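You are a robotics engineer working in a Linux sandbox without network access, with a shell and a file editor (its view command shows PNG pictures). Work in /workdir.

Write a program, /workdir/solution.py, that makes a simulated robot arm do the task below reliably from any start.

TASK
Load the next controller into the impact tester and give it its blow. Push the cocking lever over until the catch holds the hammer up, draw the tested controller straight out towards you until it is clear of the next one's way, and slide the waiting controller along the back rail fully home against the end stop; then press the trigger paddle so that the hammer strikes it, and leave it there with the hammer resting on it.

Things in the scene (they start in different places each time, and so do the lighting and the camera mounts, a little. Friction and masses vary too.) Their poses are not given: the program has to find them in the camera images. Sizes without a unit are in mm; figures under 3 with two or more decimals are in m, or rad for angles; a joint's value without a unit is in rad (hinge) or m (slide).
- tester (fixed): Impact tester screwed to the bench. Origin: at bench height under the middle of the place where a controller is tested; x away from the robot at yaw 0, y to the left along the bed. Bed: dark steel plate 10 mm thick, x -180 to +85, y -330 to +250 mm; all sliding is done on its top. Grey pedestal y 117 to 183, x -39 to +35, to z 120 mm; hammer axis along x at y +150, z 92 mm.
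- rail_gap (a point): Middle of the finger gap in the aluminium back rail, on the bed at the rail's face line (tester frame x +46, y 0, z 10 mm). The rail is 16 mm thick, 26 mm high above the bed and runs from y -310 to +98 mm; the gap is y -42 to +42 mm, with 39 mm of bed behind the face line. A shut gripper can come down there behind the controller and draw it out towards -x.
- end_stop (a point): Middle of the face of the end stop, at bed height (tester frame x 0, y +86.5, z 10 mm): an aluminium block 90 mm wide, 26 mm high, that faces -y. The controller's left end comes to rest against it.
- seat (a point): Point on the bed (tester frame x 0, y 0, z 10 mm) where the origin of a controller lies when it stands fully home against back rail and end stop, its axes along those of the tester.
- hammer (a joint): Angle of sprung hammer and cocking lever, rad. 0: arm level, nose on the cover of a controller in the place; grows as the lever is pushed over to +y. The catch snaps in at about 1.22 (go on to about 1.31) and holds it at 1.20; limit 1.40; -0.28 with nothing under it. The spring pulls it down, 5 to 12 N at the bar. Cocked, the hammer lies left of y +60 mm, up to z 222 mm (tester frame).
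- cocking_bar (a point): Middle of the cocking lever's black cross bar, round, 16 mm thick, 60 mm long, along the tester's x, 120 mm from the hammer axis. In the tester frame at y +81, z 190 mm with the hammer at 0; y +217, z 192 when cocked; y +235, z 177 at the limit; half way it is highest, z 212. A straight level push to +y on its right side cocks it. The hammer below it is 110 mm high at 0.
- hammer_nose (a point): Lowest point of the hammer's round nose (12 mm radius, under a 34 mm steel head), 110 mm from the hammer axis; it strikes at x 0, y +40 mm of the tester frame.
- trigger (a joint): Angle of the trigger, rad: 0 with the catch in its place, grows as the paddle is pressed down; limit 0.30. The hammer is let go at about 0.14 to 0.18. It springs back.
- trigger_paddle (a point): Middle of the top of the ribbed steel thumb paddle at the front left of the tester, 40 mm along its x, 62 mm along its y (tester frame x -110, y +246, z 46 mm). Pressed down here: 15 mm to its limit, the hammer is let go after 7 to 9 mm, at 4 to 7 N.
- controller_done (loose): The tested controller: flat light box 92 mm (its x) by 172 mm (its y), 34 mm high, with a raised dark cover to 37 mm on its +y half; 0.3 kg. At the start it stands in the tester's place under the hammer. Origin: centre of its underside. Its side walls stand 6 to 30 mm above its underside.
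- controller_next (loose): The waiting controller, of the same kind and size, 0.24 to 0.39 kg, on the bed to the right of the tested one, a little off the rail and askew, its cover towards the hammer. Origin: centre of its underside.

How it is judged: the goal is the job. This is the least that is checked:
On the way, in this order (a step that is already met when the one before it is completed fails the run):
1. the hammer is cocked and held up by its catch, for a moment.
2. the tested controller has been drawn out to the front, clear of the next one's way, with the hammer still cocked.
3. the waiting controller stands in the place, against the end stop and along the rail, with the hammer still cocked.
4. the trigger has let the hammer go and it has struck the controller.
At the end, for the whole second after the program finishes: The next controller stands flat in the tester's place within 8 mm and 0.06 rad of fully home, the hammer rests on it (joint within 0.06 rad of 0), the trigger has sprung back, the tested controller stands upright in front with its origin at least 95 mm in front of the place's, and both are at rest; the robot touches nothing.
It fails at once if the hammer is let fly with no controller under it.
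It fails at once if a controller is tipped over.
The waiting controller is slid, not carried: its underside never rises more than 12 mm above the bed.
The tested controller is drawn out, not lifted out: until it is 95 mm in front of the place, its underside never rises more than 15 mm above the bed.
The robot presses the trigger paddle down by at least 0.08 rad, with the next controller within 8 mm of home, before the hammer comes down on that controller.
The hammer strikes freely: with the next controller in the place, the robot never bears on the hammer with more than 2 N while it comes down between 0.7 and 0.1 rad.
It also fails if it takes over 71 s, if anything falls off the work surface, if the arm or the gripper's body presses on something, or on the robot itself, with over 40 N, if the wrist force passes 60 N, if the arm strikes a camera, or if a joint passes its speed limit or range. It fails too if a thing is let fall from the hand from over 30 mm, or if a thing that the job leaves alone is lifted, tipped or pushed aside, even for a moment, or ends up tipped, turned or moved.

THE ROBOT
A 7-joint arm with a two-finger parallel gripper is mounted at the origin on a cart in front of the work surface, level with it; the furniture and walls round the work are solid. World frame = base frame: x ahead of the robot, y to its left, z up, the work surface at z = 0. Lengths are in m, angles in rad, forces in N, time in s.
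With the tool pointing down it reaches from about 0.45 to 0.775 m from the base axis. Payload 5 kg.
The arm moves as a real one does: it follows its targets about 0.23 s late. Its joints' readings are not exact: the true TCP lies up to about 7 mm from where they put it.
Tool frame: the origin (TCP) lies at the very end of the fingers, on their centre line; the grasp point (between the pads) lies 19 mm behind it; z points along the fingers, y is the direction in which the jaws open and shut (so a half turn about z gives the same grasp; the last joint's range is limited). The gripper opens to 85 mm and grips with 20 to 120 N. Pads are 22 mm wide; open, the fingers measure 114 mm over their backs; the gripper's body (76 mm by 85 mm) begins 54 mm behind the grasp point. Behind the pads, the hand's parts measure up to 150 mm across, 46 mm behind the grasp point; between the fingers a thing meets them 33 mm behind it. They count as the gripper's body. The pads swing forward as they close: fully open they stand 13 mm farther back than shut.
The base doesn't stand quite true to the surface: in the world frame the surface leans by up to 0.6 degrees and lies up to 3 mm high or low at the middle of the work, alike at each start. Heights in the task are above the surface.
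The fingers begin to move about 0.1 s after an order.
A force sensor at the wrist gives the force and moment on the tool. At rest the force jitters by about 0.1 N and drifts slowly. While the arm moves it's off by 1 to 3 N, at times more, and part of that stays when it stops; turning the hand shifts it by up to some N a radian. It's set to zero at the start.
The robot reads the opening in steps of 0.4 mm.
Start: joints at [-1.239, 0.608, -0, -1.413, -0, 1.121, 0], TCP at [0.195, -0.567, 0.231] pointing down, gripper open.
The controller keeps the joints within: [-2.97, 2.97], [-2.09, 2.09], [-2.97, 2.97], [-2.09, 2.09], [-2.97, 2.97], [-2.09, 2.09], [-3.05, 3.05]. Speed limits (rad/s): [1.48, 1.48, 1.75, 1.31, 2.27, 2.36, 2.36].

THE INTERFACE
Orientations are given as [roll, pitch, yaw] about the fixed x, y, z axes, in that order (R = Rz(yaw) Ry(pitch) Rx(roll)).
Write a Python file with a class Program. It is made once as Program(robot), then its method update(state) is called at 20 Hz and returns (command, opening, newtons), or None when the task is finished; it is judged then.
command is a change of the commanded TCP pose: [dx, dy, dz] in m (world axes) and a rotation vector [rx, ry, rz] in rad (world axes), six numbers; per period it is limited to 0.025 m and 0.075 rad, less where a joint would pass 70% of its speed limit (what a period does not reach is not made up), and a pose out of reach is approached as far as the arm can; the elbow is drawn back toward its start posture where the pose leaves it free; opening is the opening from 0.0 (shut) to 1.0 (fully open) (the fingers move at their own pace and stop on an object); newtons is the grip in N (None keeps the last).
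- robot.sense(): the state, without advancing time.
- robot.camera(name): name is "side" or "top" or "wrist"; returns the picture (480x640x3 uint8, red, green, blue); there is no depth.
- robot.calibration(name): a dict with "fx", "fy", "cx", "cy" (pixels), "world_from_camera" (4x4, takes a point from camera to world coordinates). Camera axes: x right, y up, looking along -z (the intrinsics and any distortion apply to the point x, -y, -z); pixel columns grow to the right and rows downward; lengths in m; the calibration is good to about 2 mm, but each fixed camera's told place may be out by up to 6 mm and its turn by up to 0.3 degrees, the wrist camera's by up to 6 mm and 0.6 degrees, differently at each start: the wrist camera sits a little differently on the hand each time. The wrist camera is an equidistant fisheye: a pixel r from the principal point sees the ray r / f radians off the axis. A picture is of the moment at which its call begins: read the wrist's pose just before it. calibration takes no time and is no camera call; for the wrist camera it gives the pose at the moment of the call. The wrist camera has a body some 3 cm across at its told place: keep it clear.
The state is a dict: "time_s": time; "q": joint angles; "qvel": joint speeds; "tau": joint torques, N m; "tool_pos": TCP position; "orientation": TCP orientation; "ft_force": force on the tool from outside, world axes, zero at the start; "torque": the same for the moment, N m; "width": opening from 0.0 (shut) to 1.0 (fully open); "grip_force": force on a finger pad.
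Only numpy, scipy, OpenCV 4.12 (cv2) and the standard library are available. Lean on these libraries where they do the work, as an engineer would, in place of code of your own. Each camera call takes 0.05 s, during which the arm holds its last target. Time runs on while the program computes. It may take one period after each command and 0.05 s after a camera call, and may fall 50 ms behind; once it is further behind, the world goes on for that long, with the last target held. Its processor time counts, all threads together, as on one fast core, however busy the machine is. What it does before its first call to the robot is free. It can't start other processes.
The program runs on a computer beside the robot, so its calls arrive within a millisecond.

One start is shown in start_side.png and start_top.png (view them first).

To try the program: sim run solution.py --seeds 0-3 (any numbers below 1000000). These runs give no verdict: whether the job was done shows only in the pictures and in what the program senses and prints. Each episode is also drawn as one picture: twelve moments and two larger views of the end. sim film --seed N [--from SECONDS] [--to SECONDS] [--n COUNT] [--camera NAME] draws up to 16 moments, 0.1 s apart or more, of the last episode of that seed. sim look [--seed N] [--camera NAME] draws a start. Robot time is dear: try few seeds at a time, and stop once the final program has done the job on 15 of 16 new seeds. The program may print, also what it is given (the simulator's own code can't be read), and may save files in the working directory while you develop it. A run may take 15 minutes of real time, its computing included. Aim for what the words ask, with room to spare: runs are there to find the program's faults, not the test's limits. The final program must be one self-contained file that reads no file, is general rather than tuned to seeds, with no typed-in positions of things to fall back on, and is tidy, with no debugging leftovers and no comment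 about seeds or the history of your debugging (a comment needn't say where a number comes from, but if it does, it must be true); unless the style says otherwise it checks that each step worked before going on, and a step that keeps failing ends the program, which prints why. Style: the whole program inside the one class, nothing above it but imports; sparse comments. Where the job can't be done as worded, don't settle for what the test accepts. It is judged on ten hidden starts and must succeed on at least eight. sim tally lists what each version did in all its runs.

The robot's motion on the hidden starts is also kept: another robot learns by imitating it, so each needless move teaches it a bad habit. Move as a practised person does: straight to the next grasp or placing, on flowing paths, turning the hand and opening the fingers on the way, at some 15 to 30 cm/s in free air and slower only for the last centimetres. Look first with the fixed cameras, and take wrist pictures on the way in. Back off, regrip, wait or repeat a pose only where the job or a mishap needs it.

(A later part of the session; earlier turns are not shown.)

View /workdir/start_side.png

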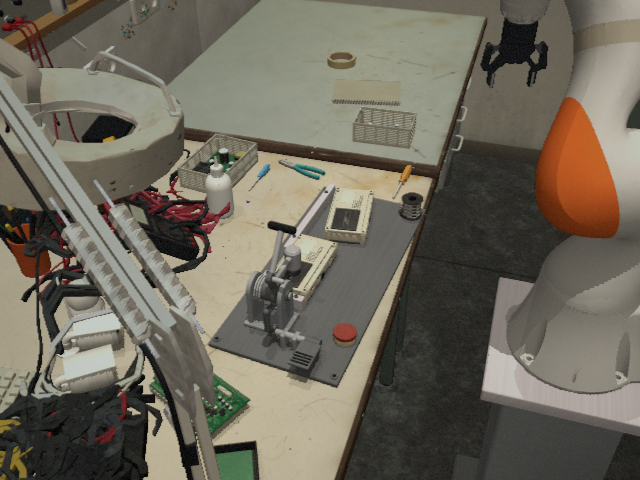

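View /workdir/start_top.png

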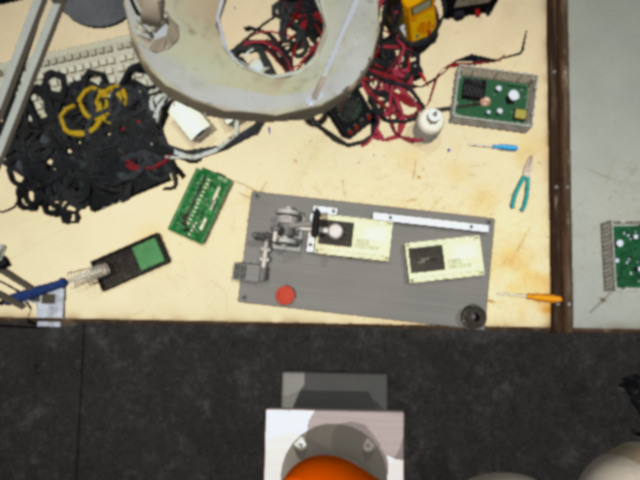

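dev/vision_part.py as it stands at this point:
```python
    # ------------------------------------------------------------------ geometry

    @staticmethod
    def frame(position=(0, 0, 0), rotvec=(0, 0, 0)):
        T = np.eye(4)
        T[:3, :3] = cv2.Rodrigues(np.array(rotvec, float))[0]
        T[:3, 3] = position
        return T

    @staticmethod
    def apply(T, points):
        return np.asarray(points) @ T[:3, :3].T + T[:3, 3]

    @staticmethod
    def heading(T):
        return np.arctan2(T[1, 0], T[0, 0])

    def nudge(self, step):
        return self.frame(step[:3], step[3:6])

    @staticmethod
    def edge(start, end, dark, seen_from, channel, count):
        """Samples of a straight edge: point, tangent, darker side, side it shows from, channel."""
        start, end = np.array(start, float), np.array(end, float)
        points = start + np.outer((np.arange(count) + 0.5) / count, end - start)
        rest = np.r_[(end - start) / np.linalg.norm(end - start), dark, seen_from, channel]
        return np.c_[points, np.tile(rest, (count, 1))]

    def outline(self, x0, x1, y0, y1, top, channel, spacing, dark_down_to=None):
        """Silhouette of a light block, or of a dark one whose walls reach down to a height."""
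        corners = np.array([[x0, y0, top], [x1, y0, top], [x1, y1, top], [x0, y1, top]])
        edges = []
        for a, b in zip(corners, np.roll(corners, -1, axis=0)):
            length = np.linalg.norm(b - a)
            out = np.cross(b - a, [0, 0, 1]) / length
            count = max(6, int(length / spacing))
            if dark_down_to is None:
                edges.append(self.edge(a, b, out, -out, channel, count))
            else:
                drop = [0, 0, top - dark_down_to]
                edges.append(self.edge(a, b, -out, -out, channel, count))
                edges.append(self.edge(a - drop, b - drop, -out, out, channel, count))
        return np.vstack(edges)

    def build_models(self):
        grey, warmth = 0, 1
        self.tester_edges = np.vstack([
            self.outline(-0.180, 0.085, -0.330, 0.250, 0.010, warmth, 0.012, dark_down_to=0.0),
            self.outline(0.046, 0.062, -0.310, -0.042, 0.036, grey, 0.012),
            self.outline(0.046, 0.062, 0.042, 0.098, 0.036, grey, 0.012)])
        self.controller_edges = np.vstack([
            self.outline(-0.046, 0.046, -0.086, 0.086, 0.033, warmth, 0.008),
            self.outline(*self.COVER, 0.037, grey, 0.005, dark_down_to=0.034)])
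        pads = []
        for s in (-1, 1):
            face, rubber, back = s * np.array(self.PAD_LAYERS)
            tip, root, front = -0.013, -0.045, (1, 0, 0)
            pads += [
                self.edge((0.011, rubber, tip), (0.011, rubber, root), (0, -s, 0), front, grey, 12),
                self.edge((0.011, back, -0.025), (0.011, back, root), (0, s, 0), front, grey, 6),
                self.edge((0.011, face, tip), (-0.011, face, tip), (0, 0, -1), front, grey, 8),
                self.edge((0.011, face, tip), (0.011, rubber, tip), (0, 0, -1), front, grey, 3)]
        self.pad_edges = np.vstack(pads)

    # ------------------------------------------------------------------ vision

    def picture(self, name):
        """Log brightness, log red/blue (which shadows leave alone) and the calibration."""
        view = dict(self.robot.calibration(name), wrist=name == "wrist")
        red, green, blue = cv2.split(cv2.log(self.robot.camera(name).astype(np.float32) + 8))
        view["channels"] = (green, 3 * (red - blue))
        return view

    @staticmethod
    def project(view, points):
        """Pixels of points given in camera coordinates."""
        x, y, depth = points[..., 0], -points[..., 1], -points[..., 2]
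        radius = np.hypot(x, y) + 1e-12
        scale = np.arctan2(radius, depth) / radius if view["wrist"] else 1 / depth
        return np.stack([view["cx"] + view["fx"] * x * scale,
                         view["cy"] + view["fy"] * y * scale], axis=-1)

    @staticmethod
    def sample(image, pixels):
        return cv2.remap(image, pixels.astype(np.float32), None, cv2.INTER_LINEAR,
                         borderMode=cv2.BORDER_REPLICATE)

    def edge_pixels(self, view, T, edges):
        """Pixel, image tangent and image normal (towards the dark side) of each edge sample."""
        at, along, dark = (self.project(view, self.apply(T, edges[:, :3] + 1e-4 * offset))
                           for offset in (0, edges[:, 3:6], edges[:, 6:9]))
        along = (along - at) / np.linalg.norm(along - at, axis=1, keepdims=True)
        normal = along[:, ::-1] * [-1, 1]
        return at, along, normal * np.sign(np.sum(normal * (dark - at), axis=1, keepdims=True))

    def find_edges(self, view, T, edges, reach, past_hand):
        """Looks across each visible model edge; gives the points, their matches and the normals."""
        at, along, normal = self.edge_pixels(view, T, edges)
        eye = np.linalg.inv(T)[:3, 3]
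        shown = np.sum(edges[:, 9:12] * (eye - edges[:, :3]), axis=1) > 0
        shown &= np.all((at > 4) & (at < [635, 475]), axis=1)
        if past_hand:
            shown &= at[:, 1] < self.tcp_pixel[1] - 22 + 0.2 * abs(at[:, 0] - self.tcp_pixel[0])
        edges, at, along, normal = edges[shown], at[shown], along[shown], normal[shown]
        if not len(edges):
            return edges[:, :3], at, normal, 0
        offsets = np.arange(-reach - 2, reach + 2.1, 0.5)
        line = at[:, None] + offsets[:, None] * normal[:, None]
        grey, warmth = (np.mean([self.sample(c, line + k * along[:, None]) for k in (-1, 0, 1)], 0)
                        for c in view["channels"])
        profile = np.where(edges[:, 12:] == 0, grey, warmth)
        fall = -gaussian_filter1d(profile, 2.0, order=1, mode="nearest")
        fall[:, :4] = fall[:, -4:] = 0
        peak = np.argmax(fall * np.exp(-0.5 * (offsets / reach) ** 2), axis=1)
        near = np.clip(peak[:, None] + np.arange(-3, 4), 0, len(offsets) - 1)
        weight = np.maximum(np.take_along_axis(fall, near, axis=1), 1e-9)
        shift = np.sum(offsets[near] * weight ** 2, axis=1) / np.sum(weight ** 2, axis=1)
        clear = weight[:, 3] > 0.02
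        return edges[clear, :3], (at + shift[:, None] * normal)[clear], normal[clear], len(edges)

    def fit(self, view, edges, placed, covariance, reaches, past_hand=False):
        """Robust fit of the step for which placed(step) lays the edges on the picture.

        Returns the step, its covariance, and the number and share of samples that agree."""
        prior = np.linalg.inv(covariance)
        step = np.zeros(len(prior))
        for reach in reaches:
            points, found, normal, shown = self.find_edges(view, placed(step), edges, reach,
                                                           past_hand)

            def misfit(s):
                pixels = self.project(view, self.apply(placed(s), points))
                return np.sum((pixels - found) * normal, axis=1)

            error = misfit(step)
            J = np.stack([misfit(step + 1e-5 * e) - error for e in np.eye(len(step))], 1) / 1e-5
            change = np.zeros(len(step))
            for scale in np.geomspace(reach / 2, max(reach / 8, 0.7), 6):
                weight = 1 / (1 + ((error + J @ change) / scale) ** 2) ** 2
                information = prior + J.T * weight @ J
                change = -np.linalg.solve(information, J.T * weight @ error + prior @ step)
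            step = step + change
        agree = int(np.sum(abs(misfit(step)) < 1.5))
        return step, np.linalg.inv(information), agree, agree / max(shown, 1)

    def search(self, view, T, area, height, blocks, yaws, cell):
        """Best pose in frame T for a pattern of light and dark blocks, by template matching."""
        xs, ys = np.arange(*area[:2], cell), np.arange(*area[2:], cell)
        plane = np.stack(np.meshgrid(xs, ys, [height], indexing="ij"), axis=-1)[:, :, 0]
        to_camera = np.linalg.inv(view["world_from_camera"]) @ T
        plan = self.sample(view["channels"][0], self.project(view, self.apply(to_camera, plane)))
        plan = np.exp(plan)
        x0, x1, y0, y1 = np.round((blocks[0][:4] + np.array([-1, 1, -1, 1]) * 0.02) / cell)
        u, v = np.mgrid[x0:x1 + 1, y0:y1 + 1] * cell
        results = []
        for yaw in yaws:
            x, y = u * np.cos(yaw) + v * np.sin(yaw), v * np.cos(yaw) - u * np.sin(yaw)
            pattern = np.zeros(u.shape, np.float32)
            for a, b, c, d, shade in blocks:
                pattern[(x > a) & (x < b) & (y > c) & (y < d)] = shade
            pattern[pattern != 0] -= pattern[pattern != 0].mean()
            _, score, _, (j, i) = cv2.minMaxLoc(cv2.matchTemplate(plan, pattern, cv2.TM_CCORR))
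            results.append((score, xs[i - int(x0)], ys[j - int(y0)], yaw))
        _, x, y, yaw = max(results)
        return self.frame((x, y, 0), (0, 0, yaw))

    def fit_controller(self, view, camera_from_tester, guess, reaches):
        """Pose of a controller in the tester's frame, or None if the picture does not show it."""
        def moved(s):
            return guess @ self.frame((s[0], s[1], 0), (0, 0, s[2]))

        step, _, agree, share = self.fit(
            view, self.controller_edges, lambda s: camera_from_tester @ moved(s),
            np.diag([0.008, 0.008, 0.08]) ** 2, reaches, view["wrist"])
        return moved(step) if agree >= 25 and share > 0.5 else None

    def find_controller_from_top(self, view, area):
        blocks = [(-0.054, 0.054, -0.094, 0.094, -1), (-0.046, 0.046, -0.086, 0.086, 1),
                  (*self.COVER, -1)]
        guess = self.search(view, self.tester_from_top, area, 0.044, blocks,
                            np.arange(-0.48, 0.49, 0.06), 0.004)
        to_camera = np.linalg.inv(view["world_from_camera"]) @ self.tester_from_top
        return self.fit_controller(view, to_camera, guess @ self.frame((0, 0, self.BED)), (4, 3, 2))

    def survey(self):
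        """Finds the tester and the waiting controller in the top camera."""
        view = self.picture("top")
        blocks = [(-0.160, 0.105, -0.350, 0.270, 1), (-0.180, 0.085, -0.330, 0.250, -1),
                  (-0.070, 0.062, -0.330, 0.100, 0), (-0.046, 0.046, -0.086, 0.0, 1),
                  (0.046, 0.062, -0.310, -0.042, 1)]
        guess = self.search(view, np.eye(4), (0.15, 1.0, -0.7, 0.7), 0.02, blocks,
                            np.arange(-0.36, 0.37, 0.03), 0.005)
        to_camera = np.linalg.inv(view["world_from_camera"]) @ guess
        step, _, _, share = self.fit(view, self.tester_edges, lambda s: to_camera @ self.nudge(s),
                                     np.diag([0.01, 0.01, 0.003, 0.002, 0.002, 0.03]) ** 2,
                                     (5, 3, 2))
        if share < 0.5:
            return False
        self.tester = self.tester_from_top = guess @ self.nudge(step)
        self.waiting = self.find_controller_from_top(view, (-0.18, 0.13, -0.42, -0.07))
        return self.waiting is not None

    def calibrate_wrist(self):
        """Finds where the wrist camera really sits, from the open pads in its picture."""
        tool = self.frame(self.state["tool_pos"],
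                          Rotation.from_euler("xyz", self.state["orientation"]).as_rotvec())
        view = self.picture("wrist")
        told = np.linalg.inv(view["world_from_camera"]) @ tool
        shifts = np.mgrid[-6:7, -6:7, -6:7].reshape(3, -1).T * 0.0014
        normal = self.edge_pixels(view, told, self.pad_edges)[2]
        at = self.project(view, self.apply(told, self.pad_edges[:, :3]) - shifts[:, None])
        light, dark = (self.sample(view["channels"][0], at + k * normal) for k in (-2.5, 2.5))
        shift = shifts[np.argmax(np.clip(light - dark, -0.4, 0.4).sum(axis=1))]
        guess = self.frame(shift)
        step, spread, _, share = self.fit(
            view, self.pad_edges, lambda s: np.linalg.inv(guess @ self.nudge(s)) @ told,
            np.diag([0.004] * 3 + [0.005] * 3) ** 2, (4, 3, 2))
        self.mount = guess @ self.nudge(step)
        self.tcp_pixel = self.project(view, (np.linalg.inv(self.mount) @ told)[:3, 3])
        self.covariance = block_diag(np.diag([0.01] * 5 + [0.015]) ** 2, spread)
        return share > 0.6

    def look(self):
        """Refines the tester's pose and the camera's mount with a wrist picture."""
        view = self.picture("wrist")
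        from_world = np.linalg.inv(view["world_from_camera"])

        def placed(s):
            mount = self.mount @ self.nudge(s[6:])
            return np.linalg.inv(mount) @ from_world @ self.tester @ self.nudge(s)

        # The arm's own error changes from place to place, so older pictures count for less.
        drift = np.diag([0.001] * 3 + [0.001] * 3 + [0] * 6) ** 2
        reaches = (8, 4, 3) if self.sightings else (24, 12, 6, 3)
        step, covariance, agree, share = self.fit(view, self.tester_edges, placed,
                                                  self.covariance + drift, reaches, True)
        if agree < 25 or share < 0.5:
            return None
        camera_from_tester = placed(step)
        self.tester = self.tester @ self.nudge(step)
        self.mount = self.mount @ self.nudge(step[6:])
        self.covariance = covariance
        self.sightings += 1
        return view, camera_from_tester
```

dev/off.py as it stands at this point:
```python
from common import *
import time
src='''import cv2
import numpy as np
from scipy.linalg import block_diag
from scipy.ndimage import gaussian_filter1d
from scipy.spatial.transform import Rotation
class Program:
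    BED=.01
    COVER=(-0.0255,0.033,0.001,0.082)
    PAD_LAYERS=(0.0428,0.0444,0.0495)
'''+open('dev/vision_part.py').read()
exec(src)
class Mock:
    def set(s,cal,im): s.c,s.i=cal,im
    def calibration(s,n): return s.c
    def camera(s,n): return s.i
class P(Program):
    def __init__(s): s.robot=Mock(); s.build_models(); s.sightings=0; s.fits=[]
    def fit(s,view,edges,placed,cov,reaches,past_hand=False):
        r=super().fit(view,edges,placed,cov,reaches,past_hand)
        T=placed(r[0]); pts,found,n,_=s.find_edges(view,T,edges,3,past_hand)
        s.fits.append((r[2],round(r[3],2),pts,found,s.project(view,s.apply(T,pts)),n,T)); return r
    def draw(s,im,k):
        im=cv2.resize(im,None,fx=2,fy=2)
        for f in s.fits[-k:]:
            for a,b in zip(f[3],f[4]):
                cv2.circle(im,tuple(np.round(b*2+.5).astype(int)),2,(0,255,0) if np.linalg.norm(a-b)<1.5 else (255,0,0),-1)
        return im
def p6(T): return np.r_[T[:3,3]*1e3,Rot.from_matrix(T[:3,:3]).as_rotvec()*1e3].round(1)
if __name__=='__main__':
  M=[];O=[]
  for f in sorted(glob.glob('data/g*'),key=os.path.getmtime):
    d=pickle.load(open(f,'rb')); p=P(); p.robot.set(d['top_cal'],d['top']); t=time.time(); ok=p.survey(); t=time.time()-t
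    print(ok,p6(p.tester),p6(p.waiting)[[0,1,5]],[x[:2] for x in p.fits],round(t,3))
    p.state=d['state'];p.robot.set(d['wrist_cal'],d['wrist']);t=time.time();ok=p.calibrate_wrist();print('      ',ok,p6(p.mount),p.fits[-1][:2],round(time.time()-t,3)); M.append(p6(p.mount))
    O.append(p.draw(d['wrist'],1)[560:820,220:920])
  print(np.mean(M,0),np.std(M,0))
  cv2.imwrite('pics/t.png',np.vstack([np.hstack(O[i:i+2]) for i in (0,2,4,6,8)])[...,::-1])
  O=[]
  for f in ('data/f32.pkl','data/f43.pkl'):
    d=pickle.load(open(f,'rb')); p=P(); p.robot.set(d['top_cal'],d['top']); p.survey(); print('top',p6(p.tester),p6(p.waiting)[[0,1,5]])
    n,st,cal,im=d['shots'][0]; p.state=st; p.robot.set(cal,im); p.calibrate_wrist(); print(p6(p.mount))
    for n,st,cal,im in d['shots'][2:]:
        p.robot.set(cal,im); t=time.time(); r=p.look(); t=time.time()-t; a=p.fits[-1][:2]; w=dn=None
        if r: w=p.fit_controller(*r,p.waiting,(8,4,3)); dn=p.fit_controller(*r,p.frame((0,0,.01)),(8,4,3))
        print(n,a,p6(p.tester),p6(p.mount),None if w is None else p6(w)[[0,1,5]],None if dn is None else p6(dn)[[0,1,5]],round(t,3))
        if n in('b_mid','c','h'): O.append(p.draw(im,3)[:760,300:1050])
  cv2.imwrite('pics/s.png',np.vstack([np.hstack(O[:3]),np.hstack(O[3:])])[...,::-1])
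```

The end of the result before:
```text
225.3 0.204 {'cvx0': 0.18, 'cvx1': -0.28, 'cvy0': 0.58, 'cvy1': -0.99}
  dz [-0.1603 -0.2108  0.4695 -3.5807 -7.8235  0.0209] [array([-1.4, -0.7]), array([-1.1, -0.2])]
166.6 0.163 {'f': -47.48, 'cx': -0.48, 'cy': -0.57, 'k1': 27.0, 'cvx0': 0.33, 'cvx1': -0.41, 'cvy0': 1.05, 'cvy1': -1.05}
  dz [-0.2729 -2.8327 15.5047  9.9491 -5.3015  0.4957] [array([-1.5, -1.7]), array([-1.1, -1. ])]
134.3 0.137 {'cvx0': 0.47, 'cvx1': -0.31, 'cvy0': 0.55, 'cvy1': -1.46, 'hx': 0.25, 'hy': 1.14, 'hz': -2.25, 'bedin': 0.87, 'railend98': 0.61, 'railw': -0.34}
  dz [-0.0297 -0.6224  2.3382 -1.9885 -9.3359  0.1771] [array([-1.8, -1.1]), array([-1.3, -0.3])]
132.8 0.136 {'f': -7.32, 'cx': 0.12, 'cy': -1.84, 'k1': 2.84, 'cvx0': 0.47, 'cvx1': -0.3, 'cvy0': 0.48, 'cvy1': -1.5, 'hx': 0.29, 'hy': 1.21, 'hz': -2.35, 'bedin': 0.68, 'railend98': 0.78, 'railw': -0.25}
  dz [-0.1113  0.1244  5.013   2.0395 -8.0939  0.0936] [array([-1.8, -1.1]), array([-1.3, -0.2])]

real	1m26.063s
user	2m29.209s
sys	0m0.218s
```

```bash
cd /workdir; sed -i 's/self.outline(-0.180, 0.085, -0.330, 0.250, 0.010, warmth/self.outline(-0.1792, 0.0842, -0.3292, 0.2492, 0.010, warmth/; s/self.outline(-0.046, 0.046, -0.086, 0.086, 0.033, warmth/self.outline(-0.046, 0.046, -0.087, 0.087, 0.031, warmth/' dev/vision_part.py
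sed -i 's/COVER=.*/COVER=(-0.025,0.0327,0.0015,0.0805)/' dev/off.py
cat > dev/t3.py <<'E'
from off import *
G=[pickle.load(open(f,'rb')) for f in sorted(glob.glob('data/g*'),key=os.path.getmtime)]
for L in [(.0424,.0444,.0495),(.0424,.0447,.0497),(.0424,.045,.050),(.0427,.045,.05),(.0424,.0453,.0503)]:
    M=[];E=[];S=[]
    for d in G:
        P.PAD_LAYERS=L;p=P();p.state=d['state'];p.robot.set(d['wrist_cal'],d['wrist']);p.calibrate_wrist();M.append(p6(p.mount))
        f=p.fits[-1];e=((f[3]-f[4])*f[5]).sum(1);Q=f[2];y=abs(Q[:,1]);tip=abs(Q[:,2]+.013)<1e-6
        E.append([np.median(e[m]) for m in (~tip&(y<.047),y>.047,tip&(Q[:,0]<.0109),tip&(Q[:,0]>.0109))]);S.append(f[1])
    print(L,np.mean(M,0),np.std(M,0)[:3],np.mean(E,0),min(S))
E
python3 dev/t3.py
```

```text
(0.0424, 0.0444, 0.0495) [-0.94  0.73 -3.34  0.68 -0.19  0.22] [2.0363 2.6062 2.2844] [ 0.0369  0.1352 -0.4729  1.3875] 0.9
(0.0424, 0.0447, 0.0497) [-0.86  1.12 -3.12  0.99  0.09  0.68] [2.0377 2.5717 2.2596] [ 0.0875  0.4087 -0.3959  0.6601] 0.9
(0.0424, 0.045, 0.05) [-0.72  1.41 -2.56  0.84  0.94  1.04] [2.0326 2.5932 2.2686] [ 0.1244  0.4543 -0.0834  0.2858] 0.95
(0.0427, 0.045, 0.05) [-0.81  1.27 -2.12  0.94  0.07  0.56] [2.0437 2.6115 2.2293] [ 0.0952  0.4791 -0.394   0.7481] 0.9
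(0.0424, 0.0453, 0.0503) [-0.63  1.74 -2.05  0.59  1.42  1.36] [2.0538 2.5598 2.1855] [ 0.1713  0.4594  0.1634 -0.0744] 0.97
```

```bash
cd /workdir; sed -i 's/PAD_LAYERS=.*/PAD_LAYERS=(0.0424,0.0451,0.0499)/' dev/off.py; python3 dev/off.py | tail -29; cat > dev/t4.py <<'E'
from off import *
O=[]
for f in ('data/f32.pkl','data/f43.pkl'):
    d=pickle.load(open(f,'rb')); p=P()
    n,st,cal,im=d['shots'][0]; p.state=st; p.robot.set(cal,im); p.calibrate_wrist()
    tool=p.frame(st["tool_pos"],Rot.from_euler("xyz",st["orientation"]).as_rotvec())
    W=np.linalg.inv(tool)@cal['world_from_camera']@p.mount
    for k in (0,6):
        Z,Y=np.meshgrid(np.arange(.01,-.06,-.0001),np.arange(-.06,.06,.0001),indexing='ij')
        uv=proj(cal,np.stack([0*Z+.011,Y,Z],-1),True,W).astype(np.float32)
        o=cv2.remap(d['shots'][k][3],uv[...,0],uv[...,1],cv2.INTER_LINEAR); o=((o/255)**.6*255).astype(np.uint8)
        cv2.line(o,(0,100),(1200,100),(255,0,0));cv2.line(o,(0,230),(1200,230),(255,0,0));cv2.line(o,(600,0),(600,700),(255,0,0))
        O.append(o)
cv2.imwrite('pics/t.png',np.vstack([np.hstack(O[:2]),np.hstack(O[2:])])[...,::-1])
E
python3 dev/t4.py
```

View /workdir/pics/t.png

```text
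[-0.7   1.57 -2.34  0.61  1.16  1.15] [2.0499 2.5695 2.2686 0.1814 1.128  1.7721]
top [543.9  32.4  -6.1   0.1   0.3  92.8] [ -24.1 -228.5  159.2]
[ 3.4  3.4 -2.1  0.6  1.1  1.3]
a (73, 0.95) [549.   17.4  -3.   -1.2  -3.8  91.1] [ 3.3  3.5 -2.1 -0.5  0.3  1.6] [ -26.  -226.   159.8] None 0.01
b_mid (97, 0.96) [550.   17.9  -3.3  -1.7  -5.7  90.4] [ 3.4  3.5 -2.1 -0.3  0.6  0.9] [ -25.8 -226.6  162. ] None 0.008
b (90, 1.0) [552.3  18.7  -3.   -0.7  -9.8  87.5] [ 3.8  3.4 -2.2  0.1  2.6 -1.8] [ -25.9 -226.9  158.2] [-1.9 -1.2 -3.8] 0.008
c (80, 1.0) [552.1  18.9  -2.8  -0.1 -11.7  87.6] [ 3.8  3.4 -2.2  0.1  2.3 -1.8] None [-1.8 -1.5 -2.9] 0.007
c2 (75, 1.0) [551.4  18.4  -2.8  -0.5 -12.   86.8] [ 3.8  3.4 -2.2 -0.1  2.7 -2.3] [ -25.6 -226.9  160.1] [-1.6 -0.8 -3.2] 0.007
d (99, 0.82) [551.3  19.2  -2.5  -0.3  -9.7  86.9] [ 3.6  3.4 -2.2 -0.4  1.3 -2.4] [ -26.2 -226.7  160.2] [-1.9 -0.9 -1.1] 0.009
e (71, 1.0) [549.2  19.1  -3.2  -2.5  -9.   85.3] [ 3.6  3.3 -2.2  0.1  0.4 -4.1] [ -25.3 -226.8  160.4] None 0.007
f (78, 0.94) [549.6  17.7  -2.8  -2.9  -9.3  86.1] [ 3.6  3.4 -2.3 -0.8  0.3 -4.2] [ -25.4 -226.5  161.8] None 0.008
g (60, 1.0) [550.9  18.2  -2.6  -2.6 -10.6  84.9] [ 3.7  3.3 -2.3 -0.6  0.7 -5.3] None [-1.7 -0.9 -0.6] 0.007
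h_mid (62, 0.98) [550.3  18.2  -2.6  -2.5 -11.4  85. ] [ 3.7  3.3 -2.3 -0.5  0.6 -5.5] [ -25.2 -227.7  161.7] None 0.007
h (71, 0.92) [549.6  17.8  -2.8  -2.7 -10.8  84.7] [ 3.8  3.3 -2.4 -0.6  0.9 -5.9] [ -25.3 -226.7  161.1] None 0.007
i (29, 0.91) [548.7  18.7  -2.8  -2.8 -10.8  83.7] [ 3.8  3.3 -2.4 -0.6  1.1 -6.4] None None 0.006
top [ 554.4  -43.1   -4.4    0.1    0.2 -101.7] [ -23.  -209.     4.9]
[-2.8  4.4 -2.7  0.6 -1.2 -2.2]
a (72, 0.95) [552.8 -51.5  -3.3  -2.3  -5.1 -99.6] [-2.9  4.5 -2.7 -0.3 -1.8 -2.2] [ -26.2 -204.6    0.6] None 0.009
b_mid (94, 0.94) [553.4 -50.9  -3.4  -3.6  -8.6 -99.6] [-2.9  4.5 -2.7 -0.3 -1.8 -2.6] [ -25.9 -205.6    0.6] None 0.009
b (91, 0.98) [ 555.1  -50.    -2.6   -2.9  -14.1 -101.8] [-2.6  4.5 -2.7 -0.7 -0.7 -4.6] [ -25.6 -206.4    2.1] [-1.2 -0.4 -1.2] 0.007
c (79, 0.98) [ 554.8  -49.6   -2.4   -2.8  -15.8 -101.5] [-2.7  4.5 -2.8 -1.  -1.  -4.5] None [-1.1 -0.8 -1.1] 0.007
c2 (75, 1.0) [ 554.2  -50.    -2.5   -2.6  -16.2 -102.1] [-2.6  4.5 -2.8 -1.1 -0.8 -4.9] [ -25.4 -206.6    1.7] [-1.1 -0.4  2.3] 0.009
d (109, 0.92) [ 553.6  -48.9   -2.5   -1.5  -12.2 -101.3] [-3.   4.6 -2.7 -1.7 -3.6 -5.1] [ -26.  -206.4    0.4] [-1.4 -0.5 -2.2] 0.007
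e (72, 1.0) [ 551.7  -49.2   -2.8   -3.9  -10.8 -102.5] [-3.1  4.4 -2.7 -0.8 -5.2 -6.7] [ -25.2 -205.7   -0.2] None 0.007
f (76, 0.93) [ 552.   -50.6   -2.3   -4.4  -10.7 -101.7] [-3.1  4.5 -2.8 -1.7 -5.2 -6.8] [ -25.3 -205.7    0.1] None 0.007
g (70, 1.0) [ 553.2  -50.1   -2.1   -3.9  -12.2 -102.4] [-3.   4.5 -2.8 -1.5 -4.9 -7.7] [ -25.3 -206.2    4.5] [-1.1 -0.3  1.2] 0.007
h_mid (62, 0.97) [ 552.7  -50.1   -2.2   -3.7  -12.9 -102.4] [-3.   4.5 -2.8 -1.4 -4.9 -7.9] [ -25.3 -206.3    2.6] None 0.006
h (69, 0.92) [ 551.8  -50.5   -2.5   -3.8  -12.2 -102.5] [-3.   4.5 -2.8 -1.5 -4.6 -8.2] [ -25.2 -205.6   -0.4] None 0.007
i (27, 0.87) [ 551.2  -49.7   -2.3   -3.9  -11.7 -103.8] [-2.9  4.5 -2.8 -1.5 -4.4 -8.8] None None 0.007
```

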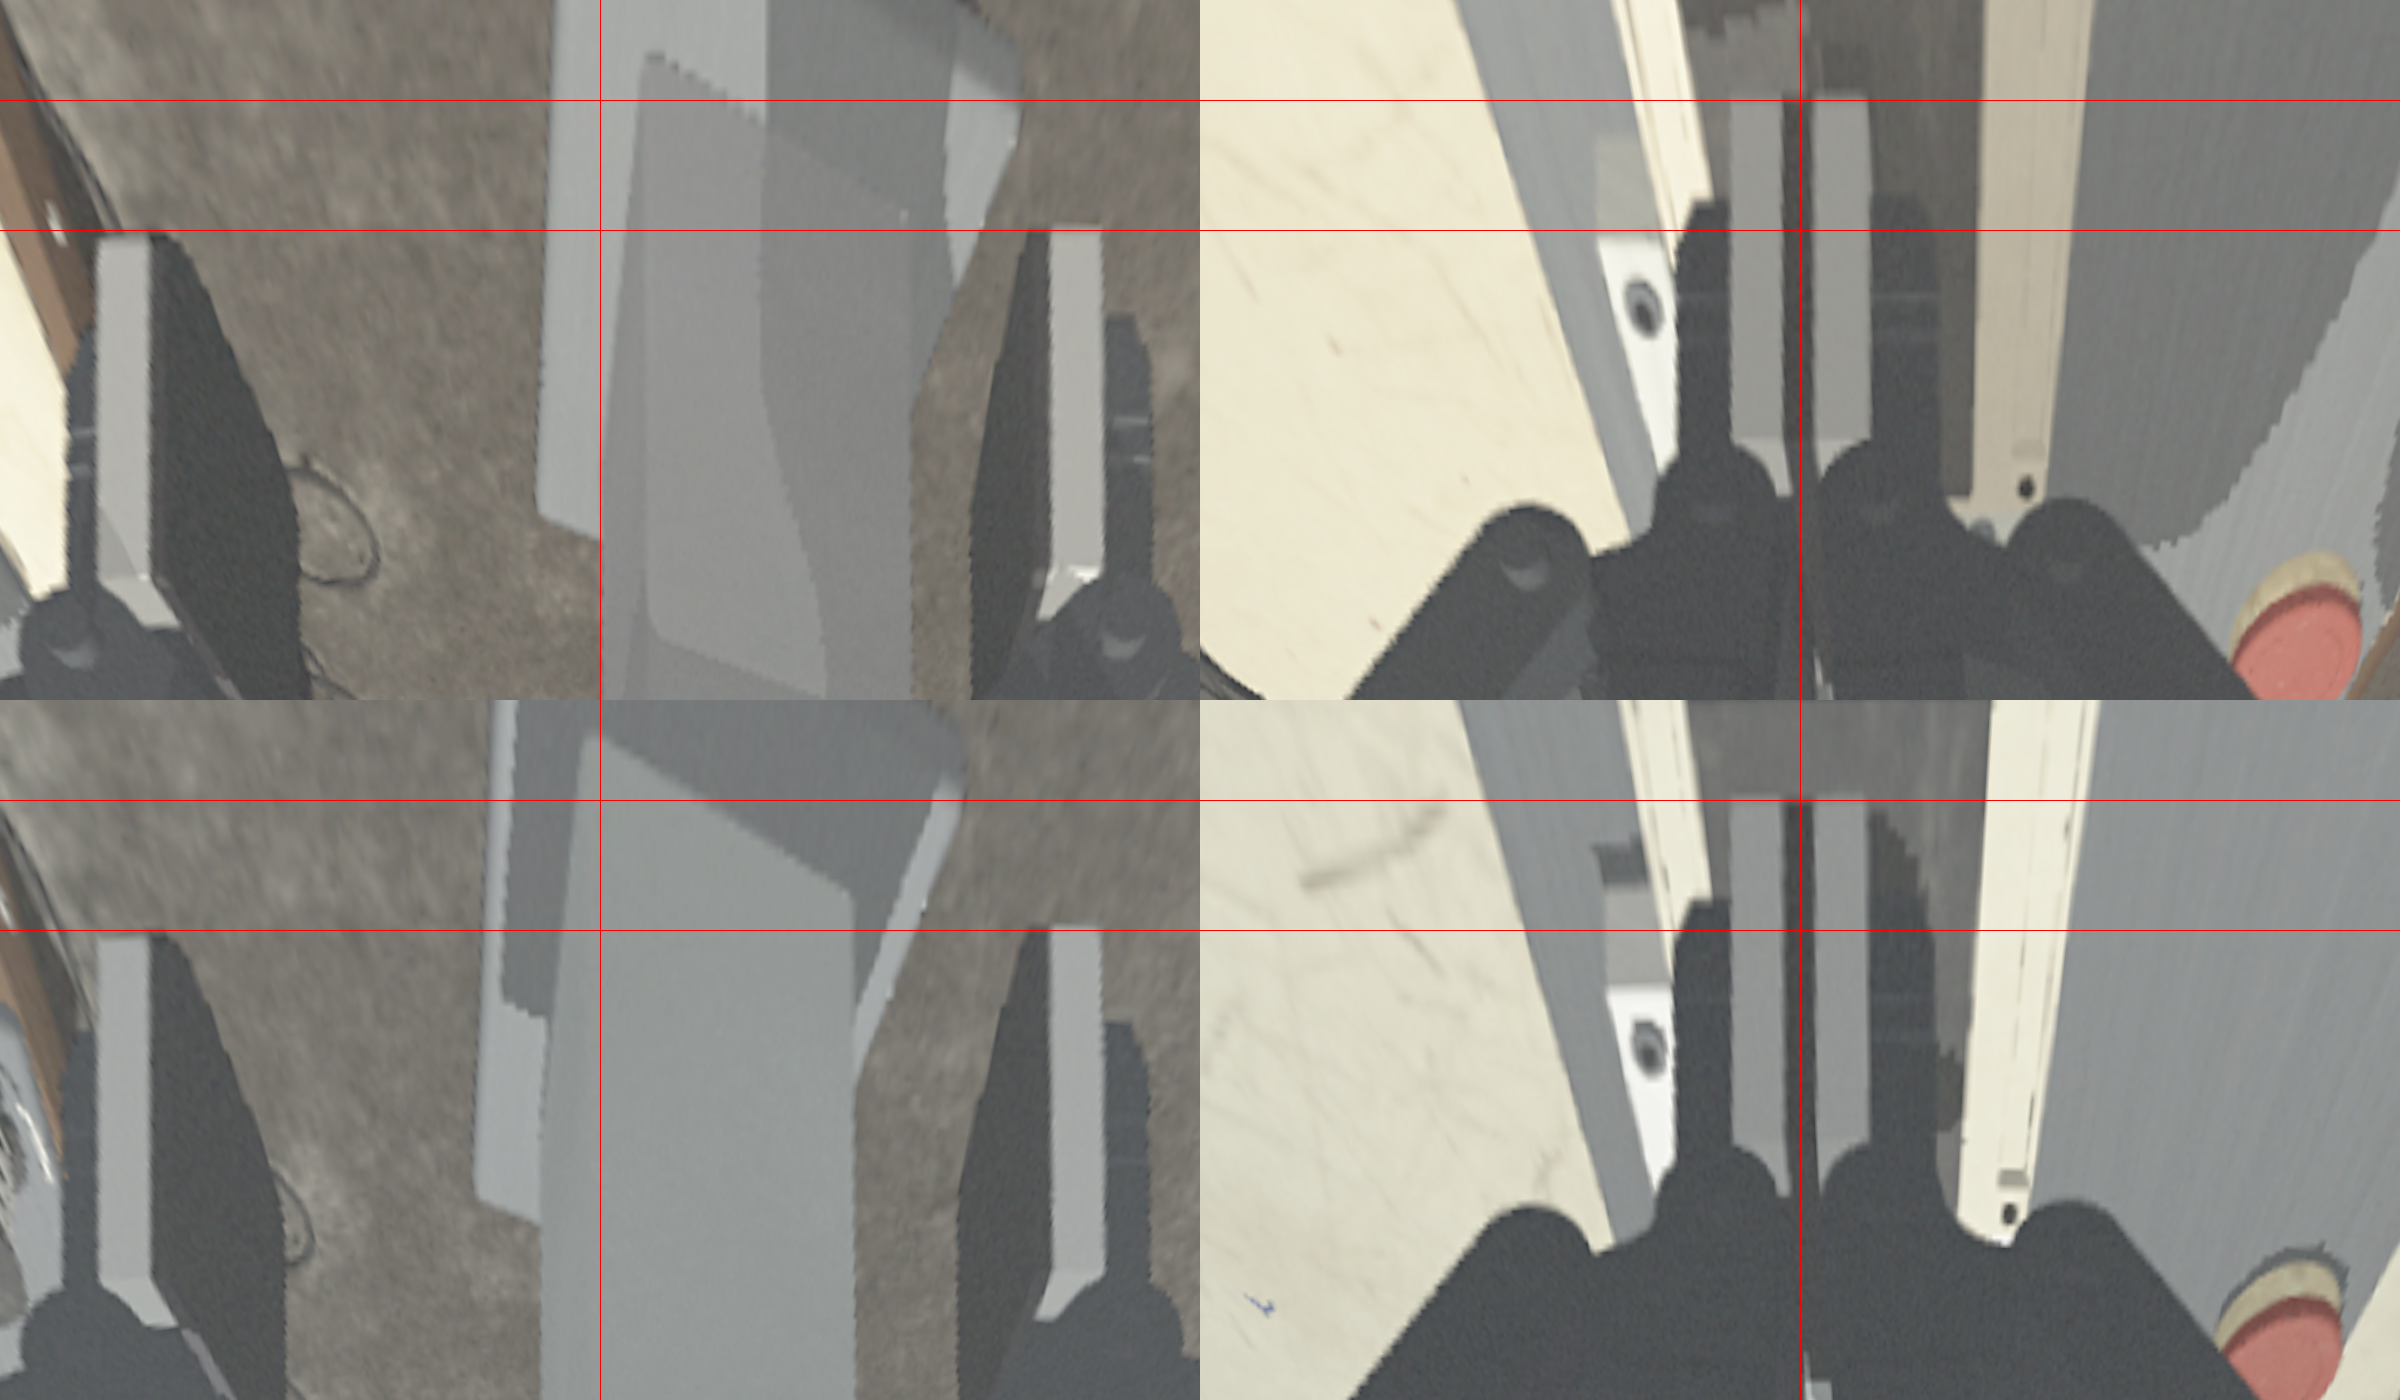

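```bash
cd /workdir; python3 - <<'E'
v=open('dev/vision_part.py').read()
v=v.replace("self.edge((0.011, face, tip), (0.011, rubber, tip), (0, 0, -1), front, grey, 3)]","self.edge((0.011, face + s * 0.0006, tip), (0.011, rubber - s * 0.0006, tip),\n                          (0, 0, -1), front, grey, 10)]")
v=v.replace("np.diag([0.01, 0.01, 0.003, 0.002, 0.002, 0.03])","np.diag([0.01, 0.01, 0.0005, 0.001, 0.001, 0.03])")
v=v.replace("np.diag([0.004] * 3 + [0.005] * 3)","np.diag([0.004] * 3 + [0.005, 0.005, 0.008])")
open('dev/vision_part.py','w').write(v)
head='''import cv2
import numpy as np
from scipy.linalg import block_diag
from scipy.ndimage import gaussian_filter1d
from scipy.spatial.transform import Rotation


class Program:
    """Cocks the impact tester, changes the controller and fires.

    Paths are rows of (x, y, z, hand yaw, speed) in the tester's frame. At hand yaw 0 the jaws
    open along the tester's x and the wrist camera is on the side away from the hammer.
    """

    PERIOD = 0.05
    ACCELERATION = 0.7
    FAST = 0.26
    TRIES = 3

    BED = 0.010
    HALF_WIDTH, HALF_LENGTH = 0.046, 0.086
    COVER = (-0.025, 0.0327, 0.0015, 0.0805)
    PADDLE = (-0.110, 0.246, 0.046)

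    PAD_LAYERS = (0.0424, 0.0451, 0.0499)  # open pad: face, back of rubber, back of metal
    PAD_HALF_WIDTH = 0.011
    FINGER_THICKNESS = 0.0135
    STRADDLE, SPREAD = 0.36, 0.58  # openings: round the lever's rod, across a controller's end

    PUSH_HEIGHT = BED + 0.009
    DRAWN_X = -0.125

    def __init__(self, robot):
        cv2.setNumThreads(1)
        self.build_models()
        self.robot = robot
        self.state = robot.sense()
        self.target = np.r_[self.state["tool_pos"], self.state["orientation"][2]]
        self.commanded = self.target.copy()
        self.opening = 1.0
        self.tare = np.zeros(3)
        self.sightings = 0
        self.steps = self.job()

    def update(self, state):
        self.state = state
        try:
            next(self.steps)
        except StopIteration:
            return None
        except RuntimeError as reason:
            print(f"Stopped: {reason}")
            return None
        change = self.target - self.commanded
        change /= max(1, np.linalg.norm(change[:3]) / 0.018, abs(change[3]) / 0.06)
        self.commanded += change
        return [*change[:3], 0, 0, change[3]], self.opening, 40

    # ------------------------------------------------------------------ the job

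    def job(self):
        if not any(self.survey() for _ in range(self.TRIES)):
            raise RuntimeError("the tester and the waiting controller were not found")
        if not any(self.calibrate_wrist() for _ in range(self.TRIES)):
            raise RuntimeError("the wrist camera does not see the finger pads")
        yield from self.cock()
        yield from self.draw_out()
        yield from self.slide_home()
        yield from self.fire()

    def at_bar(self, angle, speed):
        """Waypoint at which the pads' sides bear on the cocking bar at a hammer angle."""
        lean = angle - np.arctan2(0.069, 0.098)
        return (0, 0.150 + 0.120 * np.sin(lean) - 0.008 - self.PAD_HALF_WIDTH,
                0.092 + 0.120 * np.cos(lean) - 0.018, 0, speed)

    def cock(self):
        def begin_push():
            self.zero_force()
            return self.sightings > 0

        self.opening = self.STRADDLE
        _, y, z, _, _ = self.at_bar(0, 0)
        way_in = [(-0.04, -0.19, 0.20, 0, self.FAST), (-0.01, -0.10, 0.185, 0, self.FAST),
                  (0, -0.03, z, 0, self.FAST), (0, y - 0.035, z, 0, 0.2),
                  (0, y - 0.012, z, 0, 0.15), (0, y + 0.003, z, 0, 0.07)]
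        arc = [self.at_bar(angle, 0.14) for angle in np.arange(0.2, 1.21, 0.2)]
        on_way = {0: self.watch_waiting, 1: self.watch_waiting, 2: self.watch_waiting,
                  3: begin_push}
        path = way_in + arc
        for attempt in range(self.TRIES):
            path.append(self.at_bar(1.31 + 0.03 * attempt, 0.06))
            yield from self.follow(path, 0.12, on_way, limit=26)
            if not self.sightings:
                raise RuntimeError("the wrist camera did not find the tester")
            yield from self.settle(0.0015, limit=26)
            pushing = self.force()[1]
            if self.here()[1] < self.at_bar(1.15, 0)[1] or pushing > -2.5:
                raise RuntimeError("the cocking lever was missed or is blocked")
            # Eased back a little, the lever leaves the fingers only if the catch has it.
            yield from self.follow([self.at_bar(1.10, 0.08)])
            yield from self.settle(0.005)
            if self.force()[1] > pushing / 2:
                return
            path, on_way = [], None
        yield from self.follow([self.at_bar(a, 0.1) for a in np.arange(1.0, -0.3, -0.2)])
        raise RuntimeError("the catch does not hold the hammer")

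    def draw_out(self):
        """Draws the tested controller out and goes on to above the waiting one's far end."""
        self.opening = 0.0
        path = [(0.015, self.here()[1] - 0.004, 0.255, 0, self.FAST), (0.068, 0, 0.245, 0, self.FAST)]
        x, y = 0.0, 0.0
        for _ in range(self.TRIES):
            touch = x + self.HALF_WIDTH + self.FINGER_THICKNESS
            end = self.DRAWN_X + self.HALF_WIDTH + self.FINGER_THICKNESS
            path += [(touch + 0.011, y, 0.11, 0, self.FAST), (touch + 0.011, y, 0.05, 0, 0.2),
                     (touch + 0.011, y, self.PUSH_HEIGHT, 0, 0.1),
                     (touch - 0.004, y, self.PUSH_HEIGHT, 0, 0.05),
                     (end, y, self.PUSH_HEIGHT, 0, 0.14)]
            self.zero_force()
            if not (yield from self.follow(path, 0.06, {len(path) - 5: self.look}, limit=18)):
                raise RuntimeError("the hand met resistance drawing the tested controller out")
            yield from self.settle(0.002)
            ...
'''
E
python3 dev/off.py | tail -29
```

```text
[-0.58  1.52 -2.39  0.6   1.12 -0.89] [2.0218 2.5666 2.2505 0.1789 0.875  4.4246]
top [543.5  32.9  -0.2   0.1   0.   93.9] [ -24.6 -228.1  157.1]
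[ 3.5  3.4 -2.1  0.6  1.2  0.1]
a (73, 0.95) [549.   17.5  -2.9  -0.7  -3.9  90.1] [ 3.3  3.5 -2.1 -0.6  0.2  0.5] [ -26.  -226.   159.8] None 0.01
b_mid (97, 0.96) [550.   17.9  -3.2  -1.4  -5.7  89.7] [ 3.4  3.5 -2.1 -0.4  0.5  0.1] [ -25.8 -226.6  161.9] None 0.008
b (90, 1.0) [552.3  18.7  -3.   -0.5 -10.   87.6] [ 3.8  3.4 -2.2  0.   2.5 -1.7] [ -25.9 -226.8  157.9] [-1.9 -1.2 -3.8] 0.008
c (80, 1.0) [552.1  18.9  -2.8   0.1 -11.8  87.8] [ 3.7  3.4 -2.2 -0.   2.3 -1.6] None [-1.7 -1.5 -2.8] 0.007
c2 (75, 1.0) [551.4  18.4  -2.8  -0.3 -12.2  87.1] [ 3.8  3.4 -2.2 -0.2  2.7 -2. ] [ -25.6 -226.9  160.1] [-1.6 -0.8 -3.2] 0.008
d (99, 0.82) [551.2  19.2  -2.5  -0.3  -9.8  87.4] [ 3.6  3.5 -2.2 -0.4  1.2 -1.9] [ -26.2 -226.7  160.1] [-1.9 -0.9 -1.2] 0.008
e (71, 1.0) [548.9  19.1  -3.2  -2.4  -9.   86.5] [ 3.5  3.4 -2.3  0.   0.  -2.9] [ -25.3 -226.8  160.4] None 0.007
f (78, 0.94) [549.4  17.7  -2.8  -2.9  -9.3  87.4] [ 3.5  3.5 -2.4 -0.9 -0.1 -3. ] [ -25.4 -226.5  161.8] None 0.007
g (60, 1.0) [550.9  18.1  -2.7  -2.4 -10.7  86.3] [ 3.6  3.4 -2.4 -0.7  0.3 -3.9] None [-1.7 -0.9 -0.6] 0.007
h_mid (62, 0.98) [550.3  18.1  -2.7  -2.4 -11.4  86.4] [ 3.6  3.4 -2.4 -0.6  0.3 -4. ] [ -25.2 -227.7  161.9] None 0.006
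h (71, 0.92) [549.4  17.8  -2.9  -2.6 -10.8  86.1] [ 3.6  3.4 -2.4 -0.7  0.5 -4.4] [ -25.3 -226.6  161.2] None 0.007
i (29, 0.91) [548.3  18.7  -2.9  -2.6 -10.8  85.1] [ 3.7  3.4 -2.4 -0.7  0.8 -4.9] None None 0.007
top [ 554.1  -43.5   -0.2    0.     0.1 -102.5] [ -23.1 -207.9    4.4]
[-2.6  4.3 -2.6  0.5 -0.6 -5. ]
a (72, 0.95) [ 553.3  -51.6   -3.2   -1.9   -5.3 -102.2] [-2.7  4.4 -2.7 -0.4 -1.3 -4.8] [ -26.1 -204.6    0.6] None 0.009
b_mid (94, 0.94) [ 553.7  -50.9   -3.3   -3.3   -8.5 -101.9] [-2.7  4.4 -2.7 -0.4 -1.4 -5. ] [ -25.9 -205.6    0.5] None 0.007
b (91, 0.98) [ 555.   -50.    -2.5   -2.7  -14.  -103. ] [-2.5  4.5 -2.7 -0.8 -0.6 -5.9] [ -25.6 -206.4    2. ] [-1.2 -0.4 -1.2] 0.007
c (79, 0.98) [ 554.7  -49.6   -2.3   -2.7  -15.7 -102.7] [-2.6  4.5 -2.7 -1.1 -1.  -5.8] None [-1.1 -0.8 -1.2] 0.007
c2 (75, 1.0) [ 554.2  -50.    -2.4   -2.5  -16.1 -103.2] [-2.5  4.5 -2.7 -1.2 -0.7 -6. ] [ -25.4 -206.6    1.6] [-1.1 -0.4  2.3] 0.007
d (109, 0.92) [ 553.7  -48.9   -2.4   -1.5  -12.3 -102. ] [-2.9  4.6 -2.7 -1.7 -3.4 -5.8] [ -26.  -206.3    0.4] [-1.4 -0.5 -2.2] 0.007
e (72, 1.0) [ 551.6  -49.1   -2.7   -3.8  -10.9 -102.3] [-3.1  4.5 -2.7 -0.9 -5.2 -6.5] [ -25.2 -205.7   -0.2] None 0.007
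f (76, 0.93) [ 552.   -50.6   -2.3   -4.3  -10.7 -101.4] [-3.1  4.6 -2.8 -1.8 -5.2 -6.5] [ -25.3 -205.7    0.1] None 0.008
g (70, 1.0) [ 553.2  -50.2   -2.1   -3.8  -12.3 -101.9] [-3.1  4.5 -2.8 -1.6 -5.  -7.2] [ -25.3 -206.2    4.4] [-1.1 -0.3  1.2] 0.007
h_mid (62, 0.97) [ 552.7  -50.2   -2.2   -3.6  -12.9 -101.8] [-3.1  4.5 -2.8 -1.5 -5.  -7.3] [ -25.3 -206.3    2.5] None 0.007
h (69, 0.92) [ 551.7  -50.5   -2.5   -3.6  -12.2 -101.8] [-3.   4.5 -2.8 -1.6 -4.7 -7.6] [ -25.2 -205.6   -0.4] None 0.007
i (27, 0.87) [ 551.   -49.6   -2.3   -3.8  -11.8 -103. ] [-3.   4.5 -2.8 -1.6 -4.5 -8. ] None None 0.008
```

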